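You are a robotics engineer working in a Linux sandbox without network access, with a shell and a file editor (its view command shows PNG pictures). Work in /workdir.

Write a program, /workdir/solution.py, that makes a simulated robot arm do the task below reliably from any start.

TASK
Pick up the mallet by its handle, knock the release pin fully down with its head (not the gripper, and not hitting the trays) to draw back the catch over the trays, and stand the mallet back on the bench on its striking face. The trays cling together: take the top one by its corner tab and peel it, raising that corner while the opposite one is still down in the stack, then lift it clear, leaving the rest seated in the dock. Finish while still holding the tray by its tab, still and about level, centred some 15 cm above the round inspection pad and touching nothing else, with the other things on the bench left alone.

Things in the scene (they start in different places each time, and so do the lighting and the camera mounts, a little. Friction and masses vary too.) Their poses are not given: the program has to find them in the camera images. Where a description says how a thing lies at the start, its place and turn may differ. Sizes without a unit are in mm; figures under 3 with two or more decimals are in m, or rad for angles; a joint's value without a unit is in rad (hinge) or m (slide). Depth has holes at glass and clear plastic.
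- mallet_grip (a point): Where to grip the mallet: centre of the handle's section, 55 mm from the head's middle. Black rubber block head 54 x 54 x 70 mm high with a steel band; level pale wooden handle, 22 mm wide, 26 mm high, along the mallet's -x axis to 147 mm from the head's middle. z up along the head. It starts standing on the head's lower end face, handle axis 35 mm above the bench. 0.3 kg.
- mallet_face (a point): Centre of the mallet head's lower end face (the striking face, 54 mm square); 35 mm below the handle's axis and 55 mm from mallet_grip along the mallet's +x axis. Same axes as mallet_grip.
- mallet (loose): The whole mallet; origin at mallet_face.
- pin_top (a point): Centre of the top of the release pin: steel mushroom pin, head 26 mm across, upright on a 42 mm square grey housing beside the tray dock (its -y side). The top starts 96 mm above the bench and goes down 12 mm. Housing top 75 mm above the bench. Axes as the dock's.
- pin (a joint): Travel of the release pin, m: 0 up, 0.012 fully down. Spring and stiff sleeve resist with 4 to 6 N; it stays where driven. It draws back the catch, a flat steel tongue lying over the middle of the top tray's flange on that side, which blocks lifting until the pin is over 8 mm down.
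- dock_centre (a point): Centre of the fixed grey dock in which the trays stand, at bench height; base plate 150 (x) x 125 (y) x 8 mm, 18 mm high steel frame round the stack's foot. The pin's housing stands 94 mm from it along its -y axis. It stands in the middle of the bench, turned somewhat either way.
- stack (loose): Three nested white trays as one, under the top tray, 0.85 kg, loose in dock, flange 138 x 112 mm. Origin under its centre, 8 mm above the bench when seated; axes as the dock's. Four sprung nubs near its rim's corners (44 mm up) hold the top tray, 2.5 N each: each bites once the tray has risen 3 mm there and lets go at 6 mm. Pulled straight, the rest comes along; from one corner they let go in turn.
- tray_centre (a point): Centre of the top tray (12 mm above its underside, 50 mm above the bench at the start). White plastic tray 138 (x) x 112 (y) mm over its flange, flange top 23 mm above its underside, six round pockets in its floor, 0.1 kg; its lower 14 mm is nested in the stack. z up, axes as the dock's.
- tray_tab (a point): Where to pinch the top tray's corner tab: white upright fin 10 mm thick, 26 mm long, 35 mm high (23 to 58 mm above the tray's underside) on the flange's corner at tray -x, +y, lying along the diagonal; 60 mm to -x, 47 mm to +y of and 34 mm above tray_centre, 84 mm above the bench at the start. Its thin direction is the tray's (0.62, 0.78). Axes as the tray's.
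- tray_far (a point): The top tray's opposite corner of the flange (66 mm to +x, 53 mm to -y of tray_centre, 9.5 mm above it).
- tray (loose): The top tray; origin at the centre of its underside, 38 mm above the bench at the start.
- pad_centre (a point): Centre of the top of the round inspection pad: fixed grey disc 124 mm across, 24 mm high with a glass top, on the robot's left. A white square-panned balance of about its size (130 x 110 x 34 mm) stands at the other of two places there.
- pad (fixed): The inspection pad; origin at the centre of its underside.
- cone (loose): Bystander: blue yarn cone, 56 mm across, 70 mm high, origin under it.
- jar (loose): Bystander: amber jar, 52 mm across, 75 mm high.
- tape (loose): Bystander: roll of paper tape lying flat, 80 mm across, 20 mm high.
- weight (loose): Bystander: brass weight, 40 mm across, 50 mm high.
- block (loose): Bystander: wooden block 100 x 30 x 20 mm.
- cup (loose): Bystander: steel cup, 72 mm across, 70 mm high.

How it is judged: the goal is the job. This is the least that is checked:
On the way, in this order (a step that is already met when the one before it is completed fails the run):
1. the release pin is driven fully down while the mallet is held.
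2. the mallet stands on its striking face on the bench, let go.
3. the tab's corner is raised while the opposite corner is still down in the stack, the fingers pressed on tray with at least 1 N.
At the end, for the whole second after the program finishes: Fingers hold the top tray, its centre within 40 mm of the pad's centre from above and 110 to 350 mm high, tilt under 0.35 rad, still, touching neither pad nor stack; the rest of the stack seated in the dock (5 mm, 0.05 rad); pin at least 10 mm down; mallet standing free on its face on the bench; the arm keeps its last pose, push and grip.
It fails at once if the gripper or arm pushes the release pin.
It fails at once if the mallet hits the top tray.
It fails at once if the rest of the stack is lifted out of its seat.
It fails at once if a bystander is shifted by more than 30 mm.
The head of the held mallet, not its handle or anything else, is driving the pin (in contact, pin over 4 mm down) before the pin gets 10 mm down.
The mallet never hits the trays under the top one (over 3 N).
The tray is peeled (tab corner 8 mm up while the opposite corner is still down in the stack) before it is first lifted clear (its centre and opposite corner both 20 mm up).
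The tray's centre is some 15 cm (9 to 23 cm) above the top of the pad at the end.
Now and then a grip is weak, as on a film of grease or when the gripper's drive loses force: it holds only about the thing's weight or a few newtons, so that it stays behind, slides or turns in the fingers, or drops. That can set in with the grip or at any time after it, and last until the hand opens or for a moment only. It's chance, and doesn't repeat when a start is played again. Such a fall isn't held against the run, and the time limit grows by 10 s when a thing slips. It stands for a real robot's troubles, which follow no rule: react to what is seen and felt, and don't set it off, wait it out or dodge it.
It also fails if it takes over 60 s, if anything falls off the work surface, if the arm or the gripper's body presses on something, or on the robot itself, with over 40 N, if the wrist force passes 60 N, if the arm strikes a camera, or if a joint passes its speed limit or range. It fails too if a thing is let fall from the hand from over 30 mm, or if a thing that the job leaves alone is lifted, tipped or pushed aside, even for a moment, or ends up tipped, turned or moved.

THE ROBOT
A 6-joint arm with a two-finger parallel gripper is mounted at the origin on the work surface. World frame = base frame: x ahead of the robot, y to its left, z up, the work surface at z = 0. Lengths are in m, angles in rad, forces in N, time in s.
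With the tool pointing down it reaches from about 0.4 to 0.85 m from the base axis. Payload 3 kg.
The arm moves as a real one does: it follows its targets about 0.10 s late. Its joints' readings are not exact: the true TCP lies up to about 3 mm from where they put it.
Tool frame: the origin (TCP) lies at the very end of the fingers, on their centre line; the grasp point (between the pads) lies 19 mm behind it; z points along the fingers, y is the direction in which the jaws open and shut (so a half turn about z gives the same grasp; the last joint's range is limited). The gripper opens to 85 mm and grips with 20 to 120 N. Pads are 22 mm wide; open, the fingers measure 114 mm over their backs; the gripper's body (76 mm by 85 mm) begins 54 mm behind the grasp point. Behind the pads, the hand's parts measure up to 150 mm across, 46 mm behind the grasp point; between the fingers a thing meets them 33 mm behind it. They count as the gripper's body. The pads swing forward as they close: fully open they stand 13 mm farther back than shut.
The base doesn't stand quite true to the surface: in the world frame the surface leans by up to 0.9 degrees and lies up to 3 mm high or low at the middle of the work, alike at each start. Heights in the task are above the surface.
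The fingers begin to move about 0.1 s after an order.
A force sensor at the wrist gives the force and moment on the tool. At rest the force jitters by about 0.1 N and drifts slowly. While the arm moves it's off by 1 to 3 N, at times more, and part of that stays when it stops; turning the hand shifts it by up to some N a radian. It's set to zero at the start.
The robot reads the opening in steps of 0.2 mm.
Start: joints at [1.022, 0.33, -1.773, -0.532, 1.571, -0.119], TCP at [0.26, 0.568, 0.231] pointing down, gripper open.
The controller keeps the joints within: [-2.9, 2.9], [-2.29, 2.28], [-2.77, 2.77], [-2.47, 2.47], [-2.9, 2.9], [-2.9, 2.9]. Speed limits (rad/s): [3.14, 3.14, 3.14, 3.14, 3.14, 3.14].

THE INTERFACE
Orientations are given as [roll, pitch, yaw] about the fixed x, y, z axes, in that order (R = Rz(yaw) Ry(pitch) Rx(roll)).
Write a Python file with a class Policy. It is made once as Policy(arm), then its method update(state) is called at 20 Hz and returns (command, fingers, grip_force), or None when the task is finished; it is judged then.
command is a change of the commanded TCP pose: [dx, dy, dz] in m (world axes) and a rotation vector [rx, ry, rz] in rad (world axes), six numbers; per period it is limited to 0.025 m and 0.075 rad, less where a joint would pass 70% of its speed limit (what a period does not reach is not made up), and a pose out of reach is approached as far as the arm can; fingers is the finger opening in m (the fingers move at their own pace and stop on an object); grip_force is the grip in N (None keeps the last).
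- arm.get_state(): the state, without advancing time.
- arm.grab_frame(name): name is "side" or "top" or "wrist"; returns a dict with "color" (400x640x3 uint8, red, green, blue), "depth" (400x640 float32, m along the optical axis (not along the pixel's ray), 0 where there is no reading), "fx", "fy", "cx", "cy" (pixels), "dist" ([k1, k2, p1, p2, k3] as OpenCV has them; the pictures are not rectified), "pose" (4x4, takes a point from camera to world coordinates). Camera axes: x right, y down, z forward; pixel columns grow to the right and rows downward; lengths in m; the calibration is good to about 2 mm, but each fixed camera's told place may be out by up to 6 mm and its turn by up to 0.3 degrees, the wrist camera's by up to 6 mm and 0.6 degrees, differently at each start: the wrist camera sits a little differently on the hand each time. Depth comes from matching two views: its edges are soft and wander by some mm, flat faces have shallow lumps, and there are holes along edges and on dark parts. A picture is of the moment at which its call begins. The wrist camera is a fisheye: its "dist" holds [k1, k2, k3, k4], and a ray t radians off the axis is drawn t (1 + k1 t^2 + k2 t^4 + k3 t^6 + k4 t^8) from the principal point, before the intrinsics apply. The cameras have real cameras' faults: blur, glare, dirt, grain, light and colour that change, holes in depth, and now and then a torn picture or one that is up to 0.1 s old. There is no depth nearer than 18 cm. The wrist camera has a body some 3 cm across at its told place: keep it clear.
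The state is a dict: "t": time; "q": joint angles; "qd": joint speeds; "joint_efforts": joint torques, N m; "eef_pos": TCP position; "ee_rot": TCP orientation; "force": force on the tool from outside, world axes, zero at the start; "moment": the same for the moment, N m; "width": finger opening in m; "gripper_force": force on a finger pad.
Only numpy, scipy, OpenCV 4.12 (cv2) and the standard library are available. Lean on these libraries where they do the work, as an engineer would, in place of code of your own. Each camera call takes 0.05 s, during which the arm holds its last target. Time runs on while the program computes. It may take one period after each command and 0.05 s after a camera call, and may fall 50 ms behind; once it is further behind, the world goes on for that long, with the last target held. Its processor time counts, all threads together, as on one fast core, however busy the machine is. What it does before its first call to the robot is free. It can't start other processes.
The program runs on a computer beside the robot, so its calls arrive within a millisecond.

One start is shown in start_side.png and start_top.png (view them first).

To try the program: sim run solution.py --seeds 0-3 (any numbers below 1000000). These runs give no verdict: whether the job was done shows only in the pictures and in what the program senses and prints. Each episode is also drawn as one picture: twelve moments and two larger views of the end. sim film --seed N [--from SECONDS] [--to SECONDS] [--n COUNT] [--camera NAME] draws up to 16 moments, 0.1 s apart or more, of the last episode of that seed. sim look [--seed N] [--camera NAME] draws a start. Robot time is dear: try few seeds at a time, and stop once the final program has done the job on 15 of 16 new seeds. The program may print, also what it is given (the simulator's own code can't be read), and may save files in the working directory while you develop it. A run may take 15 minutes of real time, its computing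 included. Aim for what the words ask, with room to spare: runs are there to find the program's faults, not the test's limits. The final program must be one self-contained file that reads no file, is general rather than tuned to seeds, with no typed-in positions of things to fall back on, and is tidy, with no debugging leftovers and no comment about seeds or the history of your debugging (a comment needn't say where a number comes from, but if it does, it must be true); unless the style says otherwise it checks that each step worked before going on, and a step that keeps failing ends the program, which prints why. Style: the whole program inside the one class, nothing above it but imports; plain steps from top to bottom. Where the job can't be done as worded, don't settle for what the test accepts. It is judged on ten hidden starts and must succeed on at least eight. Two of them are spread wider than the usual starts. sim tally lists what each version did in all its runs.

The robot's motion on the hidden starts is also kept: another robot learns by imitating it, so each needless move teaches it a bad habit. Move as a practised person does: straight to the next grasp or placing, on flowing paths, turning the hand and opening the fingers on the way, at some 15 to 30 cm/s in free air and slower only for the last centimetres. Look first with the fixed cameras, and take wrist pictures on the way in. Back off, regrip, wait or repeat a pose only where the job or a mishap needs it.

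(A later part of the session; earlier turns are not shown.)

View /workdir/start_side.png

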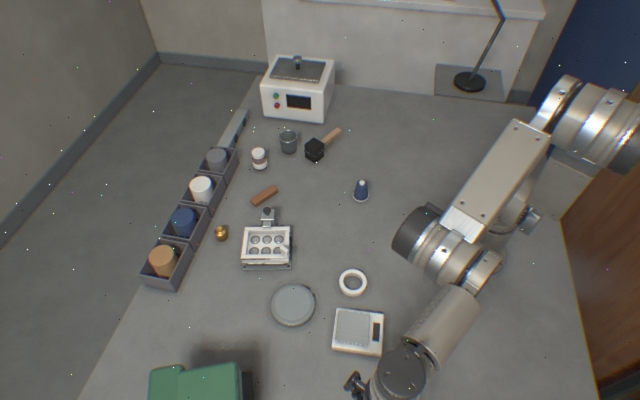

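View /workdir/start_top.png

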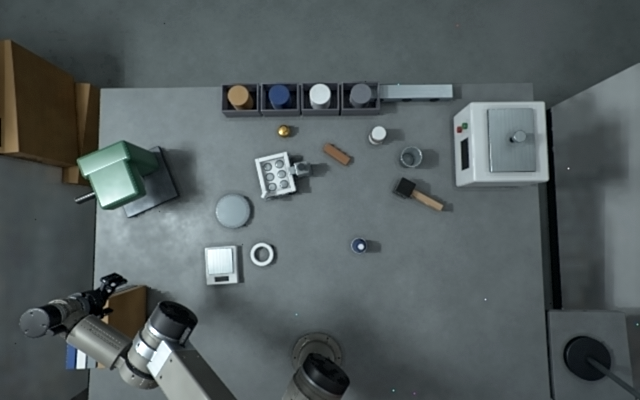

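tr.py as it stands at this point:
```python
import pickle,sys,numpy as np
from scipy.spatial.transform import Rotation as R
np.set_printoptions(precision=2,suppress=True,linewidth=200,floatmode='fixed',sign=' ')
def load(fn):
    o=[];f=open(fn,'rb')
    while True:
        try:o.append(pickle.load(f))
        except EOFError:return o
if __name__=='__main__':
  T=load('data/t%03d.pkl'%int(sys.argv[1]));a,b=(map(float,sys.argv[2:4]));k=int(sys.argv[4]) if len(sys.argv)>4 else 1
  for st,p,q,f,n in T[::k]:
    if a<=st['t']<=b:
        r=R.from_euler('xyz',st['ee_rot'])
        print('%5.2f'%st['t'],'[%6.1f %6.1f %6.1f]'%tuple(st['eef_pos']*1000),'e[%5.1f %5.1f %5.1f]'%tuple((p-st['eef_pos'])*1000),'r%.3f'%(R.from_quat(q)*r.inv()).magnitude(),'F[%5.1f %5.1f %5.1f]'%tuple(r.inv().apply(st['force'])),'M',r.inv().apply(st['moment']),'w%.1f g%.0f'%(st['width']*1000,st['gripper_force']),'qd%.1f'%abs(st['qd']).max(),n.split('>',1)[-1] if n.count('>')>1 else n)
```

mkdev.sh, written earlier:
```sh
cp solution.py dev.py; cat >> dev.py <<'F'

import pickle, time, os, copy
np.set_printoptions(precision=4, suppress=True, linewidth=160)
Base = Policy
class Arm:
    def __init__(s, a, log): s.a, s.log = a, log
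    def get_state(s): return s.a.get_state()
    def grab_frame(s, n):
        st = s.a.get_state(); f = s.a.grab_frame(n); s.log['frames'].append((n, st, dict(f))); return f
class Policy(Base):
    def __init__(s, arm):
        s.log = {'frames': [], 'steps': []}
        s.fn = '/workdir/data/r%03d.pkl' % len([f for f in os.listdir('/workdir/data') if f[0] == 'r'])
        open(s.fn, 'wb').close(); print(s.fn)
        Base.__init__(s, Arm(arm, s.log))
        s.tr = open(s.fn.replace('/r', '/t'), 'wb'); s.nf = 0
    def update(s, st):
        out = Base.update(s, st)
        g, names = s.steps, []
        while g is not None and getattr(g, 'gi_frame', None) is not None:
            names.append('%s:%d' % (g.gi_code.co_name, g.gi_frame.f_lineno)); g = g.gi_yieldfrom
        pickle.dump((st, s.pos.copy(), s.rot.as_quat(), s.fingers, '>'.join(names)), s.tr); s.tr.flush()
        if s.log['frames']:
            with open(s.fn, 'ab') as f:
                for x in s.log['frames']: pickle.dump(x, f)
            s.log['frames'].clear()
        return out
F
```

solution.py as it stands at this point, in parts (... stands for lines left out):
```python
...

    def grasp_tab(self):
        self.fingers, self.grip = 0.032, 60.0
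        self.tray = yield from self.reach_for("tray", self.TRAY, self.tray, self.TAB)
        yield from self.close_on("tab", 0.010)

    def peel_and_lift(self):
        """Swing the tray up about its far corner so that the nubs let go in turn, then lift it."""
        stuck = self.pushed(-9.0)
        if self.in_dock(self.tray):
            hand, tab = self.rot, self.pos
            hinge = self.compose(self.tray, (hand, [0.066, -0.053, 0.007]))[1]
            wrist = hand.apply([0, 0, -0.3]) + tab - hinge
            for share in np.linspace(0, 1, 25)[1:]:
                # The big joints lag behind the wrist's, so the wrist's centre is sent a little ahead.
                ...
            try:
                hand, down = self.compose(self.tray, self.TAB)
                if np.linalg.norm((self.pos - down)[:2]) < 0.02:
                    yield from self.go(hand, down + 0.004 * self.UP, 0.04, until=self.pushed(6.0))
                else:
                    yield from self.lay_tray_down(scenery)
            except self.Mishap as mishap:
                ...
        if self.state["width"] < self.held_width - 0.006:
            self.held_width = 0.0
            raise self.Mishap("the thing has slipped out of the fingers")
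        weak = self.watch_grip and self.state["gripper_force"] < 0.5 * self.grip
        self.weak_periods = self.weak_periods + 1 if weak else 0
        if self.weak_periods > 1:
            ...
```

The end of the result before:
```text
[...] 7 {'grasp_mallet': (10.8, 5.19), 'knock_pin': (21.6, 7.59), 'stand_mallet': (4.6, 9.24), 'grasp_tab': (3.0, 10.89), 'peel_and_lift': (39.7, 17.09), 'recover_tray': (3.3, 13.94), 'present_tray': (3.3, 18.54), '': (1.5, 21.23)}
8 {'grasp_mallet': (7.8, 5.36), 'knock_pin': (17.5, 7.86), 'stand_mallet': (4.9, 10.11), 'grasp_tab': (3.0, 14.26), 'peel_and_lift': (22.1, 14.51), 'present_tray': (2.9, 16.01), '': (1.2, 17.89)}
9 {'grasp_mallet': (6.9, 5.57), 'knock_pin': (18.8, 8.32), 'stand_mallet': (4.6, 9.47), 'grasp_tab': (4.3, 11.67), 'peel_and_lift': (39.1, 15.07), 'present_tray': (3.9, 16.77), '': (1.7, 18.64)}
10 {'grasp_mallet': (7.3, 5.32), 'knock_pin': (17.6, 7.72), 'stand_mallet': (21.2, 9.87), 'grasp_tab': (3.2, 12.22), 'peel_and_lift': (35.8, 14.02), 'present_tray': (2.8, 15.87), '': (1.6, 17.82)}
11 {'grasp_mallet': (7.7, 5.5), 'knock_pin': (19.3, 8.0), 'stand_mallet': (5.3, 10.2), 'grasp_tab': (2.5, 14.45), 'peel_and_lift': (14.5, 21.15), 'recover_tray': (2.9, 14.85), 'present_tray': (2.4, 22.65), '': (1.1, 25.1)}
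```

```bash
cd /workdir; cat > ed.py <<'E'
s=open('/workdir/solution.py').read()
def rep(a,b):
    global s
    assert s.count(a)>=1,a
    s=s.replace(a,b)
def block(start,end,new):
    global s
    a=s.index(start);b=s.index(end,a);s=s[:a]+new+s[b:]
def save(): open('/workdir/solution.py','w').write(s)
E
python3 - <<'E'
from ed import *
rep("TRIES = 4","TRIES = 6")
rep("< 0.5 * self.grip","< 0.7 * self.grip")
rep('''            hand, tab = self.rot, self.pos
            hinge = self.compose(self.tray, (hand, [0.066, -0.053, 0.007]))[1]
''','''            # Take up the joints' slack first, by less than a nub needs to bite.
            slack = (self.tcp()[2] - self.pos[2] + 0.0025) * self.UP
            hand, tab = self.rot, self.pos + slack
            hinge = self.tray[1] + self.tray[0].apply([0.066, -0.053, 0.007]) + slack
            yield self.command(hand, tab)
''')
rep('''                    yield from self.go(hand, down + 0.004 * self.UP, 0.04, until=self.pushed(6.0))
''','''                    nested = self.in_dock(self.tray) and self.weak_periods and self.pos[2] - down[2] < 0.015
                    yield from self.go(hand, down + 0.004 * self.UP, 0.04, until=self.pushed(6.0))
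                    if nested:
                        yield from self.let_go(0.028)
                        return
''')
rep('''        self.tray = yield from self.reach_for("tray", self.TRAY, self.tray, self.TAB)
''','''        hand, tab = self.compose(self.tray, self.TAB)
        if np.linalg.norm(self.pos - tab) < 0.02:  # a regrip: the fingers are still round the tab
            yield from self.go(hand, tab, 0.05)
        else:
            self.tray = yield from self.reach_for("tray", self.TRAY, self.tray, self.TAB)
''')
save()
E
cat > mkinj.sh <<'E'
sh mkdev.sh; cp dev.py inj.py; cat >> inj.py <<F

Dev = Policy
class Policy(Dev):
    PLANS = $1
    def __init__(s, arm):
        Dev.__init__(s, arm); s.plan = s.PLANS[int(s.fn[-7:-4]) % len(s.PLANS)]; s.t0 = None; s.done = False; print('PLAN', s.plan)
    def update(s, st):
        out = Dev.update(s, st)
        if out is None or s.done: return out
        step, delay, width, dur = s.plan
        g = s.steps.gi_yieldfrom
        if s.t0 is None and g is not None and g.gi_code.co_name == step: s.t0 = st['t'] + delay
        if s.t0 is not None and st['t'] >= s.t0:
            if out[1] > 0.025 or st['t'] > s.t0 + dur: s.done = True
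            else: return out[0], (width if st['width'] > width - 0.004 else 0), out[2]
        return out
F
E
sh mkinj.sh "[('knock_pin',0.4,0.0218,9),('present_tray',0.4,0.0098,9),('stand_mallet',0.5,0.0225,0.2),('present_tray',0.5,0.0104,0.15)]"; sim run inj.py --seeds 12-15 | grep -v -e shift -e '^ *\[' -e 'DBG pad' -e search -e reach
```

```text
seed 12: ran (33.58 s, 0.23 s of it while the program computed)
  peaks (forces smoothed over 0.04 s; joint_speed as a share of its limit): {'wrist_N': 16.27, 'joint_speed': 0.43}
  printed:
    /workdir/data/r014.pkl
    PLAN ('stand_mallet', 0.5, 0.0225, 0.2)
    5.5 s: the grip has gone weak
    5.6 s: the thing has slipped out of the fingers
    DBG near 0.9938650306748467 [ 0.511  -0.2331 -0.0003] [-0.0067 -0.0008  1.4637]
    DBG pitch 0.012187882860073074 0.02813017897368844 25 30
    DBG depth 0.012607685303826319
    DBG pitch 0.09730423391206247 0.009401377993208105 28 30
    11.4 s: the mallet has moved in the fingers
    11.7 s: the thing has slipped out of the fingers
    DBG near 0.8819320214669052 [ 0.455  -0.2313 -0.0152] [0.0015 0.0548 1.9802]
    DBG pitch -0.024250058058964373 0.034757128405194994 30 30
    DBG stand 0.9678638941398866 [ 0.0001 -0.0006 -0.0122] 0.14925804277813434
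    DBG stand 0.9745222929936306 [-0.0015 -0.0006 -0.0118] 0.16291922269903578
    DBG stand 0.96987087517934 [-0.001  -0.0007 -0.0122] 0.14467107848511837
    17.1 s: the mallet is not seen standing
    DBG near 0.9567010309278351 [ 0.5076 -0.2286 -0.0129] [0.1294 0.0314 1.3706]
    DBG pitch -0.02680632694740368 0.03421304531197574 30 30
    DBG stand 0.9783889980353635 [-0.0079  0.0004 -0.0113] 0.15352883308546453
    DBG stand 0.9653679653679653 [-0.009   0.0004 -0.011 ] 0.17290900686207175
    DBG stand 0.9515789473684211 [-0.0084  0.0003 -0.0112] 0.16695865282162975
    22.6 s: the mallet is not seen standing
    DBG near 0.9516129032258065 [ 0.499  -0.2272 -0.0118] [0.1498 0.0216 1.4822]
    DBG pitch -0.027961952591075125 0.03390665977638085 28 30
    DBG stand 0.9732313575525813 [-0.004  -0.0004 -0.0119] 0.14424005500324177
    DBG stand 0.9556025369978859 [-0.0037 -0.0004 -0.012 ] 0.12122792351320495
    DBG stand 0.9683544303797469 [-0.0047 -0.0004 -0.0118] 0.14201088793207195
    28.0 s: the mallet is not seen standing
    DBG near 0.9475890985324947 [ 0.5024 -0.2279 -0.0122] [0.1528 0.0247 1.4682]
    30.5 s: the grip has gone weak
    DBG near 0.9262135922330097 [ 0.5022 -0.2262 -0.0137] [0.0945 0.0358 1.4773]
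    Stopped: the work with the mallet keeps failing
seed 13: ran (28.8 s, 0.3 s of it while the program computed)
  peaks (forces smoothed over 0.04 s; joint_speed as a share of its limit): {'wrist_N': 22.05, 'joint_speed': 0.29}
  printed:
    /workdir/data/r013.pkl
    PLAN ('present_tray', 0.4, 0.0098, 9)
    5.4 s: the grip has gone weak
    5.5 s: the thing has slipped out of the fingers
    DBG near 0.9921875 [ 0.5705 -0.126  -0.0001] [ 0.002 -0.002  1.998]
    DBG pitch 0.01021322816268824 0.028891347550550745 30 30
    DBG depth 0.012218205651051126
    DBG pitch 0.008560098507288838 0.029006846065997207 30 30
    DBG stand 1.0 [-0.0005  0.0011 -0.0002] 0.0039130308980333
    DBG sag 0 0
    DBG sag 0 0
    18.4 s: the grip has gone weak
    DBG lay [0.6625 0.3875 0.    ] 0.09962429422585638
    DBG near 0.9957983193277311 [ 0.6599  0.3906 -0.0008] [ 0.0019  0.0015 -0.1639]
    DBG sag 0 0
    DBG sag 0 0
    DBG final 0.7671451355661882 [-0.0065  0.0057 -0.0048] 0.1425088711463275
    27.5 s: pin down, mallet standing, tray held over the pad
seed 14: ran (24.9 s, 0.3 s of it while the program computed)
  peaks (forces smoothed over 0.04 s; joint_speed as a share of its limit): {'wrist_N': 20.34, 'joint_speed': 0.23}
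  printed:
    /workdir/data/r012.pkl
    PLAN ('knock_pin', 0.4, 0.0218, 9)
    6.4 s: the grip has gone weak
    DBG near 0.9927113702623906 [ 0.5594 -0.227  -0.0003] [-0.0027  0.0003  2.1948]
    DBG pitch 0.00753381450538344 0.029301096659624343 30 30
    DBG depth 0.012270444225765273
    DBG pitch 0.11333885267112787 0.026604904452936978 29 30
    DBG stand 0.992831541218638 [ 0.0007  0.0007 -0.0002] 0.01599202428414939
    DBG sag 0 0
    DBG sag 0 0
    DBG sag 0 0
    DBG final 0.7753846153846153 [-0.0009  0.0027  0.0017] 0.007424957105063717
    23.6 s: pin down, mallet standing, tray held over the pad
seed 15: stopped at 28.90 s: the program stopped with an error, or used up its computing time (28.9 s, 0.6 s of it while the program computed)
  peaks (forces smoothed over 0.04 s; joint_speed as a share of its limit): {'wrist_N': 16.24, 'joint_speed': 0.38}
  printed:
    Traceback (most recent call last):
      File "/workdir/inj.py", line 743, in update
        out = Dev.update(s, st)
      File "/workdir/inj.py", line 733, in update
        for x in s.log['frames']: pickle.dump(x, f)
                                  ~~~~~~~~~~~^^^^^^
    OSError: [Errno 27] File too large
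    /workdir/data/r015.pkl
    PLAN ('present_tray', 0.5, 0.0104, 0.15)
    DBG pitch -0.0024004291969657414 0.028582091715670103 30 30
    DBG depth 0.011525667481673968
    DBG pitch -0.0056303606797985205 0.028727143723722273 29 30
    DBG stand 0.992548435171386 [-0.0003  0.0026 -0.0005] 0.01609675484856905
    13.2 s: the grip has gone weak
    14.7 s: the tray does not come free
    DBG near 0.9768518518518519 [0.5909 0.0155 0.0473] [-0.0263 -0.0017 -0.2727]
    DBG sag 0 0
    DBG sag 0 0
    20.1 s: the grip has gone weak
    DBG lay [0.4875 0.2075 0.    ] 0.11423659658795864
    20.3 s: the thing has slipped out of the fingers
    DBG near 0.8780096308186196 [0.5292 0.1688 0.0223] [ 0.      0.0005 -0.1476]
    DBG found 348 0.6120527306967984 [0.529  0.1738 0.0171] [ 0.      0.0164 -0.1485] [2.9668 3.1361 4.9979 5.0467 5.2205 5.2258]
    22.7 s: the tray is not seen clearly
    DBG near 0.8739903069466882 [0.5304 0.1686 0.022 ] [ 0.0061  0.0038 -0.1556]
    DBG found 357 0.621301775147929 [0.53   0.1739 0.0169] [ 0.0062 -0.0111 -0.0482] [5.154  5.6764 6.1984 6.7709 6.7998 6.9578]
    26.0 s: the tray is not seen clearly
    DBG near 0.8737704918032787 [0.5304 0.1689 0.022 ] [ 0.0048  0.0019 -0.095 ]
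    DBG found 357 0.6391554702495201 [0.5227 0.1653 0.0172] [-0.0156 -0.0108 -0.1541] [3.7351 3.7512 5.546  5.5811 5.5831 5.8497]
seed 12 drawn, picture: /workdir/pics/film_19_12.png
seed 13 drawn, picture: /workdir/pics/film_19_13.png
seed 14 drawn, picture: /workdir/pics/film_19_14.png
seed 15 drawn, picture: /workdir/pics/film_19_15.png
4 run
```

View /workdir/pics/film_19_12.png

View /workdir/pics/film_19_15.png

```bash
cd /workdir; c(){ python3 tr.py "$@" | cut -c1-135; echo; }; c 14 10.8 12.2; c 15 12.8 15; c 12 18.3 20.5; c 13 23.6 27.5 2
```

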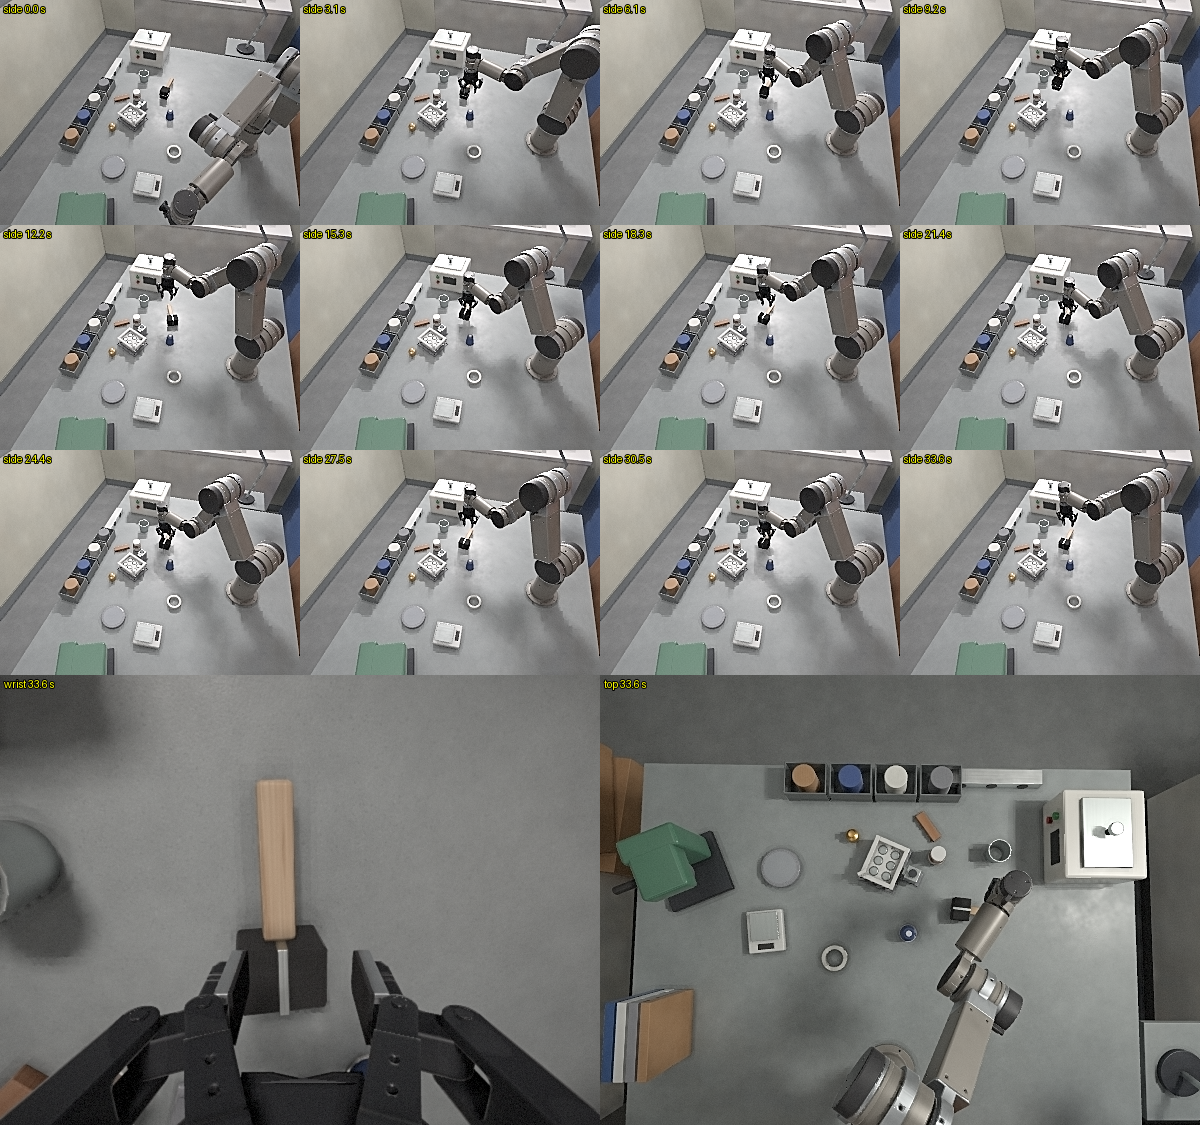

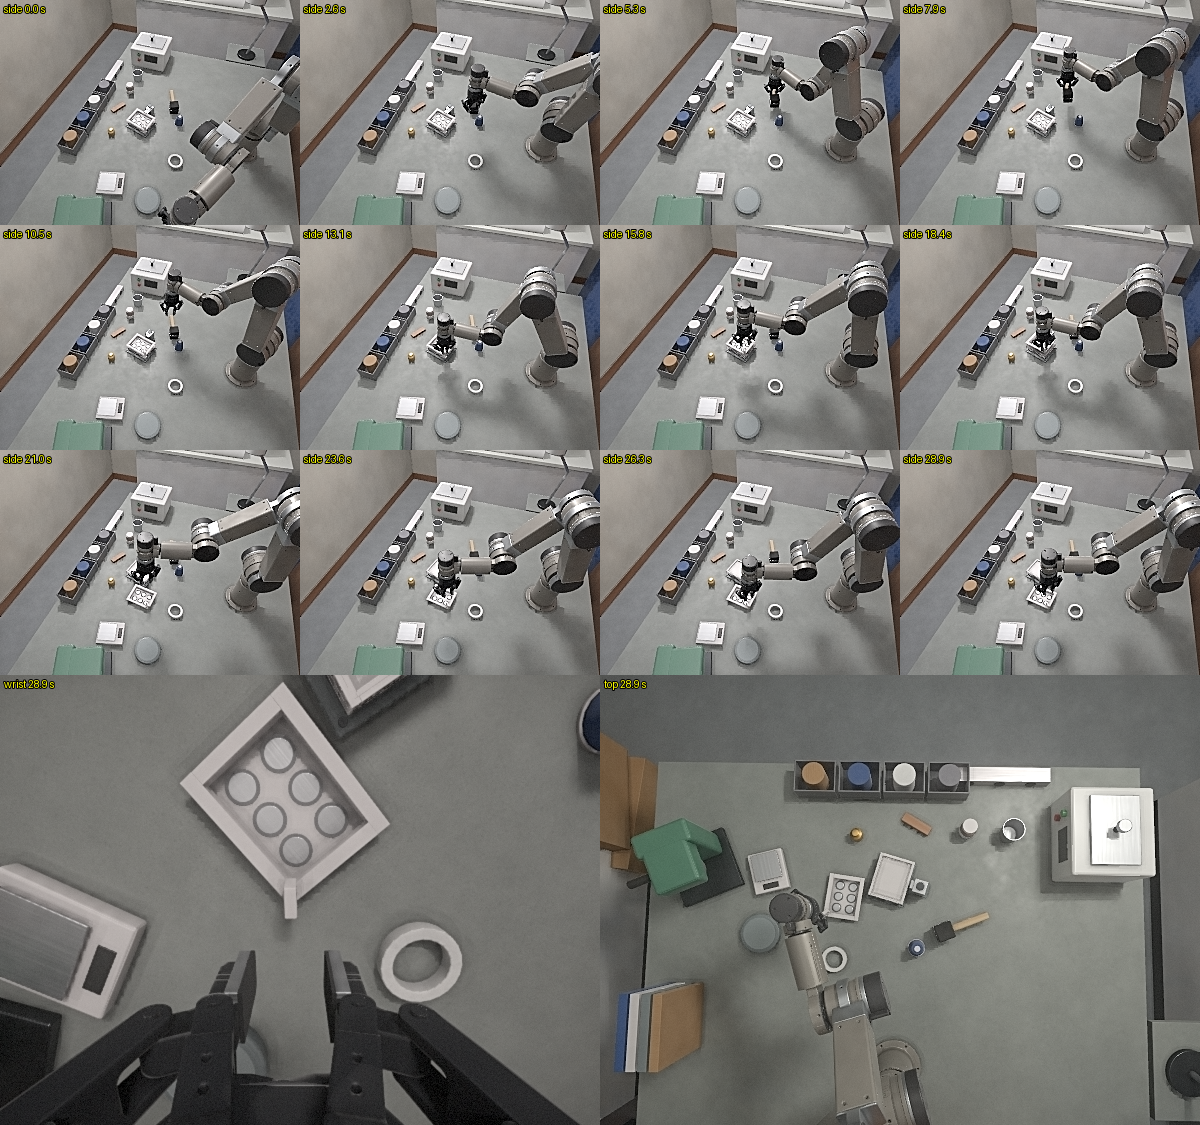

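```text
10.83 [ 596.8 -124.7  118.6] e[ -3.4 -13.1  22.7] r0.011 F[ -0.5  -1.3   2.4] M [ 0.03  0.14  0.01] w20.8 g97 qd0.4 stand_mallet:146>go
10.88 [ 595.9 -124.7  125.0] e[ -7.4 -20.5  19.0] r0.011 F[ -3.2   0.3   2.8] M [ 0.03 -0.14  0.01] w20.8 g97 qd0.3 stand_mallet:146>go
10.93 [ 594.4 -127.8  131.0] e[-11.9 -26.6  14.4] r0.009 F[ -2.5   0.0   3.5] M [ 0.01 -0.04 -0.01] w20.8 g97 qd0.3 stand_mallet:146>go
10.98 [ 592.7 -134.5  137.5] e[-17.3 -30.8   7.8] r0.006 F[ -2.1  -2.4   1.1] M [ 0.12  0.01 -0.01] w20.8 g97 qd0.3 stand_mallet:146>go
11.03 [ 589.3 -143.4  142.5] e[-21.4 -33.6   1.9] r0.005 F[ -1.2  -1.5   0.8] M [ 0.09  0.08 -0.02] w20.8 g97 qd0.4 stand_mallet:146>go
11.08 [ 583.3 -153.4  144.3] e[-23.1 -35.3  -0.7] r0.004 F[ -1.1  -1.2   1.3] M [ 0.08  0.09 -0.00] w20.8 g97 qd0.4 stand_mallet:146>go
11.13 [ 575.4 -164.1  143.3] e[-22.7 -36.3  -0.6] r0.005 F[ -0.5  -1.3   1.8] M [ 0.03  0.12  0.01] w20.8 g97 qd0.5 stand_mallet:146>go
11.18 [ 566.9 -175.2  141.4] e[-21.9 -36.9   0.4] r0.009 F[  0.4  -0.2   4.5] M [-0.04  0.13 -0.01] w20.8 g97 qd0.5 stand_mallet:146>go
11.23 [ 559.4 -187.0  140.5] e[-21.9 -36.8   0.4] r0.009 F[ -0.4  -0.3   2.3] M [ 0.01  0.17 -0.01] w20.8 g97 qd0.5 stand_mallet:146>go
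11.28 [ 551.9 -198.8  139.8] e[-21.3 -35.5   0.3] r0.008 F[ -0.5   0.3   3.1] M [ 0.03  0.17 -0.01] w20.8 g97 qd0.5 stand_mallet:146>go
11.33 [ 544.4 -210.6  139.0] e[-20.0 -33.3   0.4] r0.008 F[ -0.6   0.6   3.3] M [-0.00  0.19 -0.01] w20.8 g97 qd0.5 stand_mallet:146>go
11.38 [ 537.2 -221.8  138.2] e[-18.3 -30.5   0.5] r0.008 F[ -0.9   1.2   0.5] M [-0.02  0.05 -0.02] w22.3 g0 qd0.4 stand_mallet:146>go:
11.43 [ 530.7 -232.3  137.7] e[-11.8 -20.0   3.5] r0.007 F[  0.1  -0.0  -0.8] M [ 0.03  0.06 -0.01] w22.5 g0 qd0.4 recover_mallet:226>g
11.53 [ 521.3 -247.1  136.8] e[ -2.4  -5.3   9.4] r0.007 F[  1.0   0.2   0.1] M [-0.04  0.15 -0.03] w22.5 g0 qd0.1 recover_mallet:226>g
11.58 [ 520.3 -249.5  138.6] e[ -2.9  -5.0  12.9] r0.004 F[ -0.1   0.2   0.4] M [-0.01  0.08 -0.02] w22.5 g0 qd0.1 recover_mallet:227>g
11.63 [ 520.2 -250.7  142.7] e[ -5.6  -8.1  13.7] r0.003 F[ -0.5  -0.6  -0.8] M [ 0.05  0.03 -0.01] w22.5 g0 qd0.2 recover_mallet:227>g
11.68 [ 518.1 -250.7  145.9] e[ -7.4 -14.1  14.4] r0.002 F[ -1.3  -0.0  -0.0] M [ 0.01 -0.01 -0.01] w16.7 g0 qd0.4 recover_mallet:227>g
11.73 [ 515.2 -252.6  149.6] e[ -4.6 -12.2  10.7] r0.005 F[ -1.9   0.2   0.0] M [ 0.03 -0.05 -0.02] w9.2 g0 qd0.3 recover_mallet:232>le
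11.78 [ 512.5 -257.0  154.3] e[ -1.9  -7.8   6.0] r0.005 F[ -0.3   0.5  -0.6] M [-0.02  0.07 -0.04] w1.8 g0 qd0.2 recover_mallet:232>le
11.83 [ 510.8 -260.9  157.7] e[ -0.2  -3.9   2.7] r0.003 F[  0.7   0.5  -0.9] M [-0.03  0.08 -0.01] w0.0 g0 qd0.1 recover_mallet:232>le
11.88 [ 510.3 -262.5  159.0] e[  0.4  -2.3   1.3] r0.002 F[ -0.1   0.1  -0.4] M [-0.01  0.05 -0.03] w5.9 g0 qd0.0 recover_mallet:232>le
11.93 [ 510.1 -263.2  159.5] e[  0.5  -1.6   0.8] r0.001 F[ -0.4   0.0  -0.2] M [-0.00  0.06 -0.01] w13.3 g0 qd0.0 recover_mallet:232>l
11.98 [ 510.1 -263.5  159.7] e[ -1.6  -1.8  -0.6] r0.013 F[ -0.3  -0.2  -0.1] M [-0.00  0.04 -0.03] w20.8 g0 qd0.0 grasp_mallet:114>rea
12.08 [ 510.2 -263.9  160.1] e[ -6.0  -2.6  -3.3] r0.037 F[ -0.5  -0.1   0.1] M [-0.01  0.02  0.01] w35.9 g0 qd0.0 grasp_mallet:114>rea
12.13 [ 510.0 -264.4  160.3] e[ -9.8  -3.0  -5.7] r0.069 F[ -0.7  -0.5  -0.2] M [ 0.00 -0.00 -0.00] w43.3 g0 qd0.3 grasp_mallet:114>rea
12.18 [ 508.5 -265.3  159.9] e[-12.1  -3.3 -10.0] r0.102 F[  0.0  -0.6  -0.4] M [ 0.03  0.02 -0.01] w47.8 g0 qd0.5 grasp_mallet:114>rea

12.82 [ 541.9   79.5   66.6] e[ -0.5   0.1  -1.0] r0.002 F[  0.9   0.3  -0.1] M [ 0.00 -0.02  0.03] w11.2 g0 qd0.0 grasp_tab:171>close_
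12.88 [ 541.9   79.6   66.7] e[ -0.6  -0.0  -1.1] r0.002 F[  1.2   0.5  -1.5] M [ 0.07  0.12  0.05] w9.0 g59 qd0.0 grasp_tab:171>close_
12.93 [ 542.0   79.6   66.7] e[ -0.6  -0.1   2.5] r0.002 F[  1.5   0.6  -1.2] M [ 0.08  0.16  0.05] w9.0 g59 qd0.0 job:79>peel_and_lift
12.97 [ 542.0   79.6   66.7] e[ -0.1  -0.9   3.1] r0.003 F[  1.3   0.7  -1.5] M [ 0.05  0.14  0.05] w9.0 g59 qd0.0 job:79>peel_and_lift
13.03 [ 542.0   79.6   66.8] e[  0.3  -1.4   3.5] r0.005 F[  0.8   1.1   0.7] M [ 0.03  0.05  0.03] w9.0 g59 qd0.0 job:79>peel_and_lift
13.07 [ 541.7   79.7   67.3] e[  0.9  -1.9   3.7] r0.007 F[  0.9  -0.1  -0.3] M [ 0.07 -0.00  0.01] w9.0 g59 qd0.1 job:79>peel_and_lift
13.12 [ 540.8   79.6   67.3] e[  2.1  -2.3   4.6] r0.010 F[  0.7   0.5  -0.2] M [ 0.11  0.04  0.01] w9.6 g25 qd0.1 job:79>peel_and_lift
13.18 [ 539.9   79.7   67.5] e[  2.1  -1.1   3.1] r0.007 F[  0.7  -0.1  -0.6] M [ 0.17  0.03  0.00] w9.6 g18 qd0.2 recover_tray:253>go:
13.22 [ 539.0   79.6   67.8] e[  2.4  -0.3   1.9] r0.012 F[  0.2  -1.2  -0.6] M [ 0.41 -0.10 -0.05] w9.8 g17 qd0.1 recover_tray:253>go:
13.28 [ 538.9   79.7   68.0] e[  2.5  -0.2   1.6] r0.012 F[  0.4  -0.7   0.1] M [ 0.36 -0.04 -0.01] w9.8 g17 qd0.0 recover_tray:253>go:
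13.32 [ 539.0   79.7   68.1] e[  2.4  -0.2   1.5] r0.012 F[  0.2   0.6   1.0] M [ 0.14 -0.13  0.02] w9.8 g17 qd0.0 recover_tray:255>let
13.38 [ 539.9   79.6   69.0] e[  1.4  -0.1   0.5] r0.009 F[  0.6   0.8   0.2] M [ 0.00 -0.02  0.04] w9.8 g17 qd0.1 recover_tray:255>let
13.43 [ 540.6   79.6   69.8] e[  0.7  -0.1  -0.2] r0.006 F[  0.8   1.0   0.3] M [-0.14  0.04  0.09] w9.8 g17 qd0.1 recover_tray:255>let
13.47 [ 540.9   79.6   70.1] e[  0.4  -0.1  -0.5] r0.004 F[  0.5   0.3  -0.4] M [ 0.02  0.00  0.02] w15.7 g0 qd0.0 recover_tray:255>let
13.53 [ 541.2   79.6   70.4] e[  0.2  -0.1  -0.8] r0.003 F[  0.3   0.2  -0.2] M [ 0.00  0.00  0.01] w22.9 g0 qd0.0 recover_tray:255>let
13.57 [ 541.3   79.6   70.5] e[  0.1  -0.1  -3.4] r0.003 F[  0.3   0.4  -0.3] M [ 0.01  0.01  0.02] w27.8 g0 qd0.0 grasp_tab:168>go:462
13.62 [ 541.4   79.7   70.6] e[ -0.0  -0.1  -4.8] r0.002 F[  0.3   0.5  -0.2] M [ 0.00 -0.00  0.02] w28.0 g0 qd0.0 grasp_tab:168>go:462
13.68 [ 542.1   79.7   71.0] e[ -0.7  -0.1  -5.4] r0.004 F[  0.3   0.7  -0.5] M [-0.01  0.00  0.02] w28.0 g0 qd0.1 grasp_tab:168>go:462
13.72 [ 542.5   79.7   70.2] e[ -1.2  -0.1  -4.6] r0.006 F[  0.6   0.3  -0.0] M [ 0.01 -0.01  0.01] w31.8 g0 qd0.1 grasp_tab:171>close_
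13.78 [ 542.5   79.7   69.0] e[ -1.1  -0.1  -3.5] r0.005 F[  0.5   0.6   0.1] M [ 0.02 -0.02  0.02] w31.9 g0 qd0.0 grasp_tab:171>close_
13.82 [ 542.4   79.7   68.3] e[ -1.0  -0.1  -2.7] r0.004 F[  0.9   0.4  -0.1] M [ 0.01 -0.02  0.02] w31.9 g0 qd0.0 grasp_tab:171>close_
13.88 [ 542.3   79.6   67.9] e[ -0.9  -0.1  -2.3] r0.004 F[  0.5   0.4  -0.0] M [ 0.01 -0.00  0.02] w31.9 g0 qd0.0 grasp_tab:171>close_
13.93 [ 542.2   79.7   67.5] e[ -0.8  -0.1  -2.0] r0.003 F[  0.3   0.5  -0.2] M [ 0.01 -0.01  0.01] w31.9 g0 qd0.0 grasp_tab:171>close_
13.97 [ 542.1   79.7   67.3] e[ -0.7  -0.1  -1.7] r0.003 F[  0.4   0.7   0.1] M [ 0.02 -0.01  0.01] w26.1 g0 qd0.0 grasp_tab:171>close_
14.03 [ 542.0   79.6   67.1] e[ -0.7  -0.1  -1.5] r0.003 F[  0.5   0.5   0.0] M [ 0.01 -0.01  0.01] w18.6 g0 qd0.0 grasp_tab:171>close_
14.07 [ 542.0   79.7   66.9] e[ -0.6  -0.1  -1.4] r0.003 F[  1.0   3.0  -1.1] M [-0.37  0.02  0.04] w11.2 g1 qd0.0 grasp_tab:171>close_
14.12 [ 542.1   79.5   67.0] e[ -0.8  -0.0  -1.4] r0.003 F[  1.2   2.4  -2.9] M [-0.40  0.12  0.08] w9.0 g59 qd0.0 grasp_tab:171>close_
14.18 [ 542.1   79.6   67.1] e[ -0.8  -0.1   2.5] r0.003 F[  1.0   2.2  -2.8] M [-0.32  0.10  0.08] w9.0 g59 qd0.0 job:79>peel_and_lift
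14.22 [ 542.1   79.6   67.0] e[ -0.2  -0.9   3.1] r0.004 F[  1.0   2.1  -2.7] M [-0.29  0.11  0.08] w9.0 g59 qd0.0 job:79>peel_and_lift
14.28 [ 542.1   79.5   67.2] e[  0.1  -1.3   3.5] r0.005 F[  1.2   2.2   1.9] M [-0.33  0.11  0.09] w9.0 g58 qd0.0 job:79>peel_and_lift
14.32 [ 541.7   79.5   67.6] e[  0.9  -1.7   3.8] r0.007 F[  1.2   0.4   0.8] M [-0.03 -0.00  0.04] w9.0 g59 qd0.1 job:79>peel_and_lift
14.38 [ 540.7   79.5   67.5] e[  2.2  -2.2   4.7] r0.009 F[  0.8  -0.2   0.2] M [ 0.09  0.01  0.02] w9.0 g59 qd0.1 job:79>peel_and_lift
14.43 [ 539.9   79.6   67.8] e[  3.4  -2.8   5.5] r0.013 F[  2.6  -1.2   1.3] M [ 0.33  0.49 -0.03] w9.0 g58 qd0.1 job:79>peel_and_lift
14.47 [ 539.3   79.8   68.3] e[  4.3  -3.4   6.1] r0.014 F[  1.4  -0.3   1.1] M [ 0.21  0.20 -0.06] w9.0 g59 qd0.2 job:79>peel_and_lift
14.53 [ 539.8   79.5   69.6] e[  4.1  -3.5   6.0] r0.016 F[  0.1   0.5   0.8] M [ 0.00 -0.08  0.01] w9.0 g59 qd0.2 job:79>peel_and_lift
14.57 [ 540.5   79.0   71.2] e[  3.6  -3.4   5.8] r0.018 F[ -0.4   1.0   5.2] M [ 0.06 -0.44  0.06] w9.0 g58 qd0.3 job:79>peel_and_lift
14.62 [ 541.0   78.3   72.6] e[  3.4  -3.2   5.7] r0.019 F[ -1.0   0.4   5.8] M [ 0.04 -0.46  0.02] w9.0 g58 qd0.3 job:79>peel_and_lift
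14.68 [ 541.8   77.6   74.3] e[  2.8  -2.8   5.4] r0.021 F[ -0.2   0.3   5.2] M [ 0.08 -0.32  0.00] w9.0 g58 qd0.3 job:79>peel_and_lift
14.72 [ 542.5   76.8   76.0] e[  1.6  -1.2   1.9] r0.004 F[  0.8   0.5   6.8] M [ 0.04 -0.41  0.02] w9.0 g58 qd0.3 recover_tray:253>go:
14.78 [ 542.9   76.3   77.5] e[  0.6   0.2  -1.3] r0.017 F[  1.6   0.3   7.5] M [ 0.11 -0.42 -0.02] w9.0 g58 qd0.2 recover_tray:253>go:
14.82 [ 543.0   76.1   77.8] e[ -0.0   1.1  -3.3] r0.028 F[  0.5   0.4   9.4] M [ 0.03 -0.47 -0.02] w9.0 g58 qd0.0 recover_tray:253>go:
14.88 [ 544.6   76.0   79.2] e[ -2.2   2.1  -6.5] r0.032 F[ -0.1   1.2   8.6] M [-0.24 -0.95  0.22] w9.0 g58 qd0.3 recover_tray:253>go:
14.93 [ 546.5   75.3   80.5] e[ -4.8   3.5  -9.5] r0.028 F[ -1.3   2.4   8.2] M [-0.50 -1.37  0.14] w9.0 g58 qd0.4 recover_tray:253>go:
14.97 [ 547.0   75.4   79.9] e[ -5.6   4.0 -10.1] r0.021 F[ -0.9   0.3   2.4] M [ 0.02 -0.54 -0.12] w9.0 g60 qd0.4 recover_tray:253>go:

18.32 [ 475.2   11.6  197.7] e[ -9.5  18.7 -16.4] r0.018 F[ -0.6  -0.2  -0.6] M [ 0.01 -0.02 -0.01] w31.9 g0 qd0.3 grasp_tab:170>reach_
18.37 [ 472.7   18.2  195.2] e[ -8.1  15.0 -21.6] r0.015 F[ -1.3   0.3  -0.7] M [-0.00 -0.07  0.01] w31.9 g0 qd0.5 grasp_tab:170>reach_
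18.42 [ 471.2   23.5  191.2] e[ -7.4  11.9 -23.6] r0.014 F[ -0.6   0.3  -0.7] M [ 0.02 -0.03 -0.01] w31.9 g0 qd0.6 grasp_tab:170>reach_
18.47 [ 469.9   27.5  184.8] e[ -5.5  10.0 -25.3] r0.011 F[  0.3  -0.3   0.6] M [ 0.01 -0.03 -0.01] w31.9 g0 qd0.7 grasp_tab:170>reach_
18.57 [ 468.1   32.1  174.0] e[ -2.4   7.2 -22.8] r0.013 F[ -0.7  -0.5  -0.2] M [-0.02 -0.02  0.00] w31.9 g0 qd0.3 grasp_tab:170>reach_
18.62 [ 468.4   33.5  169.3] e[ -1.6   7.3 -25.2] r0.014 F[ -0.5  -0.2  -0.6] M [-0.02 -0.02  0.00] w31.9 g0 qd0.6 grasp_tab:170>reach_
18.67 [ 469.4   35.1  162.7] e[ -2.5   5.7 -26.1] r0.012 F[ -0.0  -0.1  -0.5] M [-0.00 -0.02 -0.01] w31.9 g0 qd0.7 grasp_tab:170>reach_
18.77 [ 470.8   37.5  150.6] e[ -3.8   3.4 -21.5] r0.011 F[ -0.6  -0.5  -0.7] M [ 0.02 -0.00  0.00] w31.9 g0 qd0.3 grasp_tab:170>reach_
18.82 [ 471.2   37.9  145.9] e[ -4.0   3.1 -24.3] r0.011 F[ -0.5  -0.5  -0.8] M [-0.00 -0.01 -0.01] w31.9 g0 qd0.5 grasp_tab:170>reach_
18.87 [ 471.6   38.1  139.7] e[ -4.4   3.0 -25.6] r0.012 F[ -0.2  -0.3  -0.0] M [-0.01 -0.00  0.00] w31.9 g0 qd0.7 grasp_tab:170>reach_
18.92 [ 471.8   38.1  132.4] e[ -4.4   3.0 -25.8] r0.012 F[  0.5   0.2   0.5] M [-0.01 -0.01 -0.01] w31.9 g0 qd0.7 grasp_tab:170>reach_
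18.97 [ 471.9   38.2  124.9] e[ -4.5   3.0 -25.8] r0.012 F[ -0.4   0.6   0.3] M [-0.01 -0.01 -0.01] w31.9 g0 qd0.7 grasp_tab:170>reach_
19.02 [ 472.1   38.3  117.3] e[ -4.5   3.0 -25.7] r0.012 F[ -0.5   0.2  -0.0] M [-0.01 -0.01 -0.00] w31.9 g0 qd0.7 grasp_tab:170>reach_
19.07 [ 472.3   38.4  109.7] e[ -4.6   3.0 -25.6] r0.012 F[  0.2  -0.1   0.6] M [-0.02 -0.00 -0.00] w31.9 g0 qd0.7 grasp_tab:170>reach_
19.12 [ 472.4   38.4  102.1] e[ -4.7   3.0 -24.6] r0.012 F[ -0.5  -0.2   0.3] M [-0.03 -0.01 -0.00] w31.9 g0 qd0.7 grasp_tab:170>reach_
19.17 [ 472.6   38.5   94.6] e[ -4.8   3.0 -22.3] r0.012 F[  0.1   0.5  -0.2] M [-0.01  0.00 -0.00] w31.9 g0 qd0.7 grasp_tab:170>reach_
19.22 [ 472.7   38.6   87.4] e[ -4.8   3.0 -19.1] r0.012 F[  0.1   0.1   1.1] M [-0.01  0.00 -0.01] w31.9 g0 qd0.6 grasp_tab:170>reach_
19.27 [ 472.7   38.6   81.2] e[ -4.8   3.0 -15.7] r0.011 F[  0.4  -0.1   0.5] M [-0.01 -0.01 -0.01] w31.9 g0 qd0.5 grasp_tab:170>reach_
19.32 [ 472.7   38.7   76.0] e[ -4.8   2.9 -12.0] r0.011 F[ -0.1   0.1   0.7] M [-0.01 -0.01 -0.01] w31.9 g0 qd0.4 grasp_tab:170>reach_
19.37 [ 472.8   38.7   72.1] e[ -4.8   2.9  -8.5] r0.011 F[ -0.1   0.1   0.5] M [-0.02  0.00 -0.02] w31.9 g0 qd0.3 grasp_tab:170>reach_
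19.42 [ 472.5   38.9   69.3] e[ -4.5   2.7  -5.7] r0.011 F[  0.4  -0.4   0.1] M [-0.01  0.01  0.01] w31.9 g0 qd0.2 grasp_tab:171>close_
19.47 [ 471.7   39.0   67.5] e[ -3.8   2.5  -3.8] r0.009 F[ -0.1   0.1   0.2] M [-0.01 -0.01 -0.00] w31.9 g0 qd0.1 grasp_tab:171>close_
19.52 [ 471.0   39.5   66.4] e[ -3.0   2.0  -2.8] r0.007 F[  0.0  -0.1   0.5] M [-0.00  0.00  0.00] w31.9 g0 qd0.0 grasp_tab:171>close_
19.57 [ 470.4   40.0   65.9] e[ -2.4   1.5  -2.3] r0.006 F[ -0.2   0.0   0.2] M [ 0.00 -0.01 -0.01] w31.9 g0 qd0.0 grasp_tab:171>close_
19.62 [ 469.9   40.5   65.5] e[ -1.9   1.1  -1.9] r0.005 F[ -0.4  -0.3   0.2] M [-0.01 -0.01 -0.01] w31.9 g0 qd0.0 grasp_tab:171>close_
19.67 [ 469.5   40.9   65.3] e[ -1.5   0.7  -1.7] r0.004 F[ -0.4  -0.3   0.1] M [-0.01 -0.01 -0.01] w31.9 g0 qd0.0 grasp_tab:171>close_
19.72 [ 469.1   41.2   65.1] e[ -1.2   0.4  -1.4] r0.003 F[ -0.0  -0.1   0.4] M [-0.01 -0.01  0.00] w31.9 g0 qd0.0 grasp_tab:171>close_
19.77 [ 468.9   41.4   64.9] e[ -0.9   0.2  -1.3] r0.003 F[ -0.2  -0.1   0.2] M [-0.00 -0.02 -0.00] w26.1 g0 qd0.0 grasp_tab:171>close_
19.82 [ 468.7   41.6   64.7] e[ -0.7   0.0  -1.1] r0.002 F[ -0.2  -0.2   0.3] M [ 0.00 -0.01  0.00] w18.6 g0 qd0.0 grasp_tab:171>close_
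19.87 [ 468.5   41.7   64.6] e[ -0.6  -0.1  -1.0] r0.002 F[ -0.1  -0.1   0.3] M [-0.01 -0.01 -0.01] w11.2 g0 qd0.0 grasp_tab:171>close_
19.92 [ 468.6   41.8   64.8] e[ -0.7  -0.2  -1.1] r0.003 F[  0.2   0.0  -1.6] M [ 0.03  0.12  0.02] w9.0 g59 qd0.0 grasp_tab:171>close_
19.97 [ 468.6   41.8   64.7] e[ -0.7  -0.3   2.5] r0.003 F[ -0.1   0.3  -0.9] M [ 0.03  0.17  0.04] w9.0 g59 qd0.0 job:79>peel_and_lift
20.02 [ 468.6   41.9   64.7] e[  0.2  -0.7   3.1] r0.003 F[ -0.1   0.3  -1.1] M [ 0.01  0.14  0.03] w9.0 g59 qd0.0 job:79>peel_and_lift
20.07 [ 468.8   41.9   65.3] e[  0.5  -0.9   3.1] r0.006 F[  0.5  -1.1   0.5] M [ 0.04  0.01 -0.01] w9.0 g59 qd0.1 job:79>peel_and_lift
20.12 [ 468.1   41.9   65.7] e[  1.8  -1.2   3.4] r0.006 F[  0.2   0.0   0.8] M [-0.08  0.06  0.04] w9.0 g59 qd0.2 job:79>peel_and_lift
20.17 [ 466.8   41.8   65.5] e[  3.5  -1.3   4.4] r0.006 F[  1.9   0.9  -0.5] M [-0.15  0.50  0.06] w9.0 g59 qd0.2 job:79>peel_and_lift
20.22 [ 465.9   41.8   65.7] e[  5.0  -1.5   5.3] r0.007 F[  1.3   0.9  -1.7] M [ 0.03  0.58  0.05] w9.0 g59 qd0.2 job:79>peel_and_lift
20.27 [ 466.2   41.8   66.6] e[  5.2  -1.7   5.5] r0.010 F[  0.2   0.8   0.4] M [-0.17  0.10  0.05] w9.0 g59 qd0.3 job:79>peel_and_lift
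20.32 [ 466.9   41.7   67.7] e[  4.9  -1.9   5.6] r0.013 F[ -0.1  -0.1   1.3] M [-0.01 -0.04  0.00] w9.0 g58 qd0.3 job:79>peel_and_lift
20.37 [ 467.4   41.7   68.9] e[  4.8  -2.0   5.8] r0.017 F[  0.1   0.2   5.3] M [ 0.00 -0.11  0.05] w9.0 g58 qd0.4 job:79>peel_and_lift
20.42 [ 467.7   41.8   69.9] e[  5.0  -2.3   6.2] r0.019 F[  0.6   0.5   6.1] M [-0.01  0.01  0.06] w9.0 g58 qd0.4 job:79>peel_and_lift
20.47 [ 468.0   42.2   71.0] e[  5.0  -2.9   6.4] r0.021 F[ -0.2  -0.1   6.0] M [-0.05 -0.09  0.10] w9.0 g58 qd0.5 job:79>peel_and_lift

23.65 [ 607.3  443.5   91.8] e[  1.9  -0.6  31.9] r0.005 F[  1.0  -1.1   0.3] M [-0.02 -0.00  0.02] w31.9 g0 qd0.5 recover_tray:263>fin
23.75 [ 607.2  443.4  112.3] e[  1.9  -0.6  24.8] r0.005 F[  0.6  -1.5   0.1] M [ 0.00  0.02  0.03] w31.9 g0 qd0.4 recover_tray:263>fin
23.85 [ 607.1  443.3  127.8] e[  1.9  -0.6  17.6] r0.005 F[  0.4  -0.4   0.0] M [ 0.00  0.00  0.04] w31.9 g0 qd0.3 recover_tray:263>fin
23.95 [ 607.3  443.4  139.2] e[  1.7  -0.7   9.7] r0.004 F[  0.1  -0.5  -0.1] M [-0.01  0.01  0.02] w31.9 g0 qd0.2 recover_tray:263>fin
24.05 [ 607.7  443.7  146.0] e[  1.0  -0.4   0.4] r0.005 F[  0.3  -1.2   0.1] M [-0.00 -0.00  0.04] w31.9 g0 qd0.1 grasp_tab:170>reach_
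24.20 [ 608.4  443.0  147.9] e[ -1.4   2.6 -13.5] r0.005 F[  0.5  -1.0   0.1] M [-0.00  0.03  0.03] w31.9 g0 qd0.0 grasp_tab:170>reach_
24.35 [ 611.1  444.5  143.8] e[ -4.2   1.6 -27.0] r0.010 F[  0.5  -2.0  -0.9] M [-0.01  0.00  0.03] w31.9 g0 qd0.2 grasp_tab:170>reach_
24.45 [ 611.0  444.5  129.8] e[ -4.0   1.9 -27.9] r0.008 F[ -0.0  -1.6  -0.4] M [-0.01 -0.01  0.03] w31.9 g0 qd0.3 grasp_tab:170>reach_
24.60 [ 610.5  444.2  110.7] e[ -3.5   2.3 -23.8] r0.005 F[  0.2  -0.6  -0.3] M [ 0.01  0.01  0.02] w31.9 g0 qd0.3 grasp_tab:170>reach_
24.70 [ 610.4  444.1   95.9] e[ -3.2   2.5 -24.0] r0.005 F[  0.6  -0.7   0.5] M [-0.01  0.00  0.03] w31.9 g0 qd0.3 grasp_tab:170>reach_
24.80 [ 610.3  444.1   80.3] e[ -3.0   2.7 -23.4] r0.005 F[  0.7  -0.8   0.4] M [-0.03 -0.00  0.03] w31.9 g0 qd0.3 grasp_tab:170>reach_
24.90 [ 610.4  444.2   65.2] e[ -3.0   2.6 -22.5] r0.005 F[  0.6  -1.3  -0.5] M [-0.01  0.00  0.03] w31.9 g0 qd0.3 grasp_tab:170>reach_
25.00 [ 609.5  445.3   49.9] e[ -2.0   1.7 -16.8] r0.003 F[ -0.0  -1.7   0.1] M [-0.00 -0.02  0.03] w31.9 g0 qd0.3 grasp_tab:170>reach_
25.10 [ 608.2  445.9   37.3] e[ -0.7   1.0  -8.9] r0.002 F[  0.1  -1.4   0.6] M [-0.00 -0.00  0.02] w31.9 g0 qd0.2 grasp_tab:170>reach_
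25.20 [ 607.3  446.2   29.8] e[  0.3   0.7  -1.9] r0.002 F[  0.4  -0.9   0.1] M [-0.02 -0.01  0.03] w31.9 g0 qd0.1 grasp_tab:171>close_
25.30 [ 607.0  446.5   27.6] e[  0.6   0.5   0.3] r0.003 F[  0.5  -1.2  -0.1] M [-0.01 -0.01  0.04] w31.9 g0 qd0.0 grasp_tab:171>close_
25.40 [ 606.9  446.6   27.6] e[  0.7   0.3   0.3] r0.002 F[  0.4  -1.1  -0.3] M [-0.01 -0.01  0.04] w18.6 g0 qd0.0 grasp_tab:171>close_
25.50 [ 607.0  446.8   27.7] e[  0.6   0.1   0.1] r0.002 F[  1.1  -0.7  -1.1] M [ 0.01  0.11  0.05] w9.2 g60 qd0.0 grasp_tab:171>close_
25.60 [ 606.9  446.8   27.7] e[  0.6   0.1   7.7] r0.002 F[  0.7  -1.2  -1.0] M [ 0.12  0.06  0.03] w9.2 g60 qd0.0 peel_and_lift:196>go
25.70 [ 607.0  446.9   28.8] e[  0.3  -0.0  24.1] r0.002 F[  0.7  -1.3   3.0] M [ 0.01 -0.06  0.04] w9.2 g59 qd0.1 peel_and_lift:196>go
25.80 [ 607.2  447.0   41.9] e[ -0.2  -0.3  37.4] r0.002 F[  0.8  -0.7   1.7] M [-0.02 -0.08  0.02] w9.2 g59 qd0.4 peel_and_lift:196>go
25.90 [ 607.2  447.1   65.3] e[ -0.6  -0.5  41.1] r0.002 F[ -0.5  -0.6   1.9] M [ 0.06 -0.29  0.03] w9.0 g59 qd0.5 peel_and_lift:196>go
26.00 [ 605.6  446.0   90.5] e[  0.8   0.4  38.4] r0.005 F[  0.2  -0.7   1.8] M [-0.02 -0.07  0.04] w9.0 g59 qd0.6 peel_and_lift:196>go
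26.15 [ 605.8  446.2  122.6] e[ -2.7  -5.9  24.5] r0.003 F[  0.4  -2.3   0.3] M [ 0.09 -0.04  0.03] w9.0 g59 qd0.2 present_tray:202>go:
26.25 [ 604.0  445.1  138.6] e[ -8.2 -18.9  21.9] r0.001 F[  1.3  -2.7   1.6] M [ 0.12 -0.03  0.04] w9.0 g59 qd0.4 present_tray:202>go:
26.35 [ 597.6  438.6  156.2] e[-12.6 -33.9  12.0] r0.006 F[ -0.4  -2.1   0.0] M [ 0.09 -0.13  0.03] w9.0 g59 qd0.5 present_tray:202>go:
26.45 [ 586.2  419.8  164.3] e[-13.7 -39.7   9.0] r0.006 F[ -0.2  -1.3   1.2] M [ 0.00 -0.14  0.03] w9.0 g59 qd0.8 present_tray:202>go:
26.55 [ 574.5  396.2  170.1] e[-14.1 -39.8   8.0] r0.006 F[  0.9  -1.9   1.4] M [ 0.02 -0.07  0.02] w9.0 g59 qd0.9 present_tray:202>go:
26.65 [ 562.7  371.9  175.3] e[-12.2 -35.2   6.8] r0.006 F[  0.8  -0.8   1.7] M [-0.04 -0.05  0.04] w9.0 g59 qd0.8 present_tray:202>go:
26.75 [ 552.2  350.4  179.9] e[ -9.5 -29.0   5.4] r0.006 F[  1.2   0.2   0.9] M [-0.05 -0.05  0.03] w9.0 g59 qd0.6 present_tray:202>go:
26.85 [ 543.8  333.1  183.5] e[ -6.6 -22.6   4.1] r0.006 F[ -0.1  -0.8   1.3] M [-0.05 -0.06  0.04] w9.0 g59 qd0.5 present_tray:202>go:
26.95 [ 537.5  320.3  186.1] e[ -3.6 -16.3   2.7] r0.006 F[  0.4  -0.8   0.8] M [-0.05 -0.06  0.05] w9.0 g59 qd0.3 present_tray:202>go:
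27.05 [ 533.6  311.3  188.0] e[ -0.8  -9.4   1.3] r0.006 F[  0.2  -0.3   0.9] M [-0.04 -0.07  0.04] w9.0 g59 qd0.2 present_tray:202>go:
27.15 [ 532.2  305.8  189.2] e[  0.6  -3.9   0.1] r0.004 F[  0.4  -0.9   0.8] M [-0.04 -0.05  0.05] w9.0 g59 qd0.1 present_tray:203>wai
27.25 [ 532.3  303.7  189.5] e[  0.5  -1.8  -0.2] r0.004 F[  0.7  -1.4   1.0] M [-0.01 -0.07  0.04] w9.0 g59 qd0.0 present_tray:203>wai
27.50 [ 532.8  302.4  189.8] e[  0.0  -0.5  -0.5] r0.002 F[  0.4  -1.4   1.1] M [-0.00 -0.08  0.04] w9.0 g59 qd0.0
```

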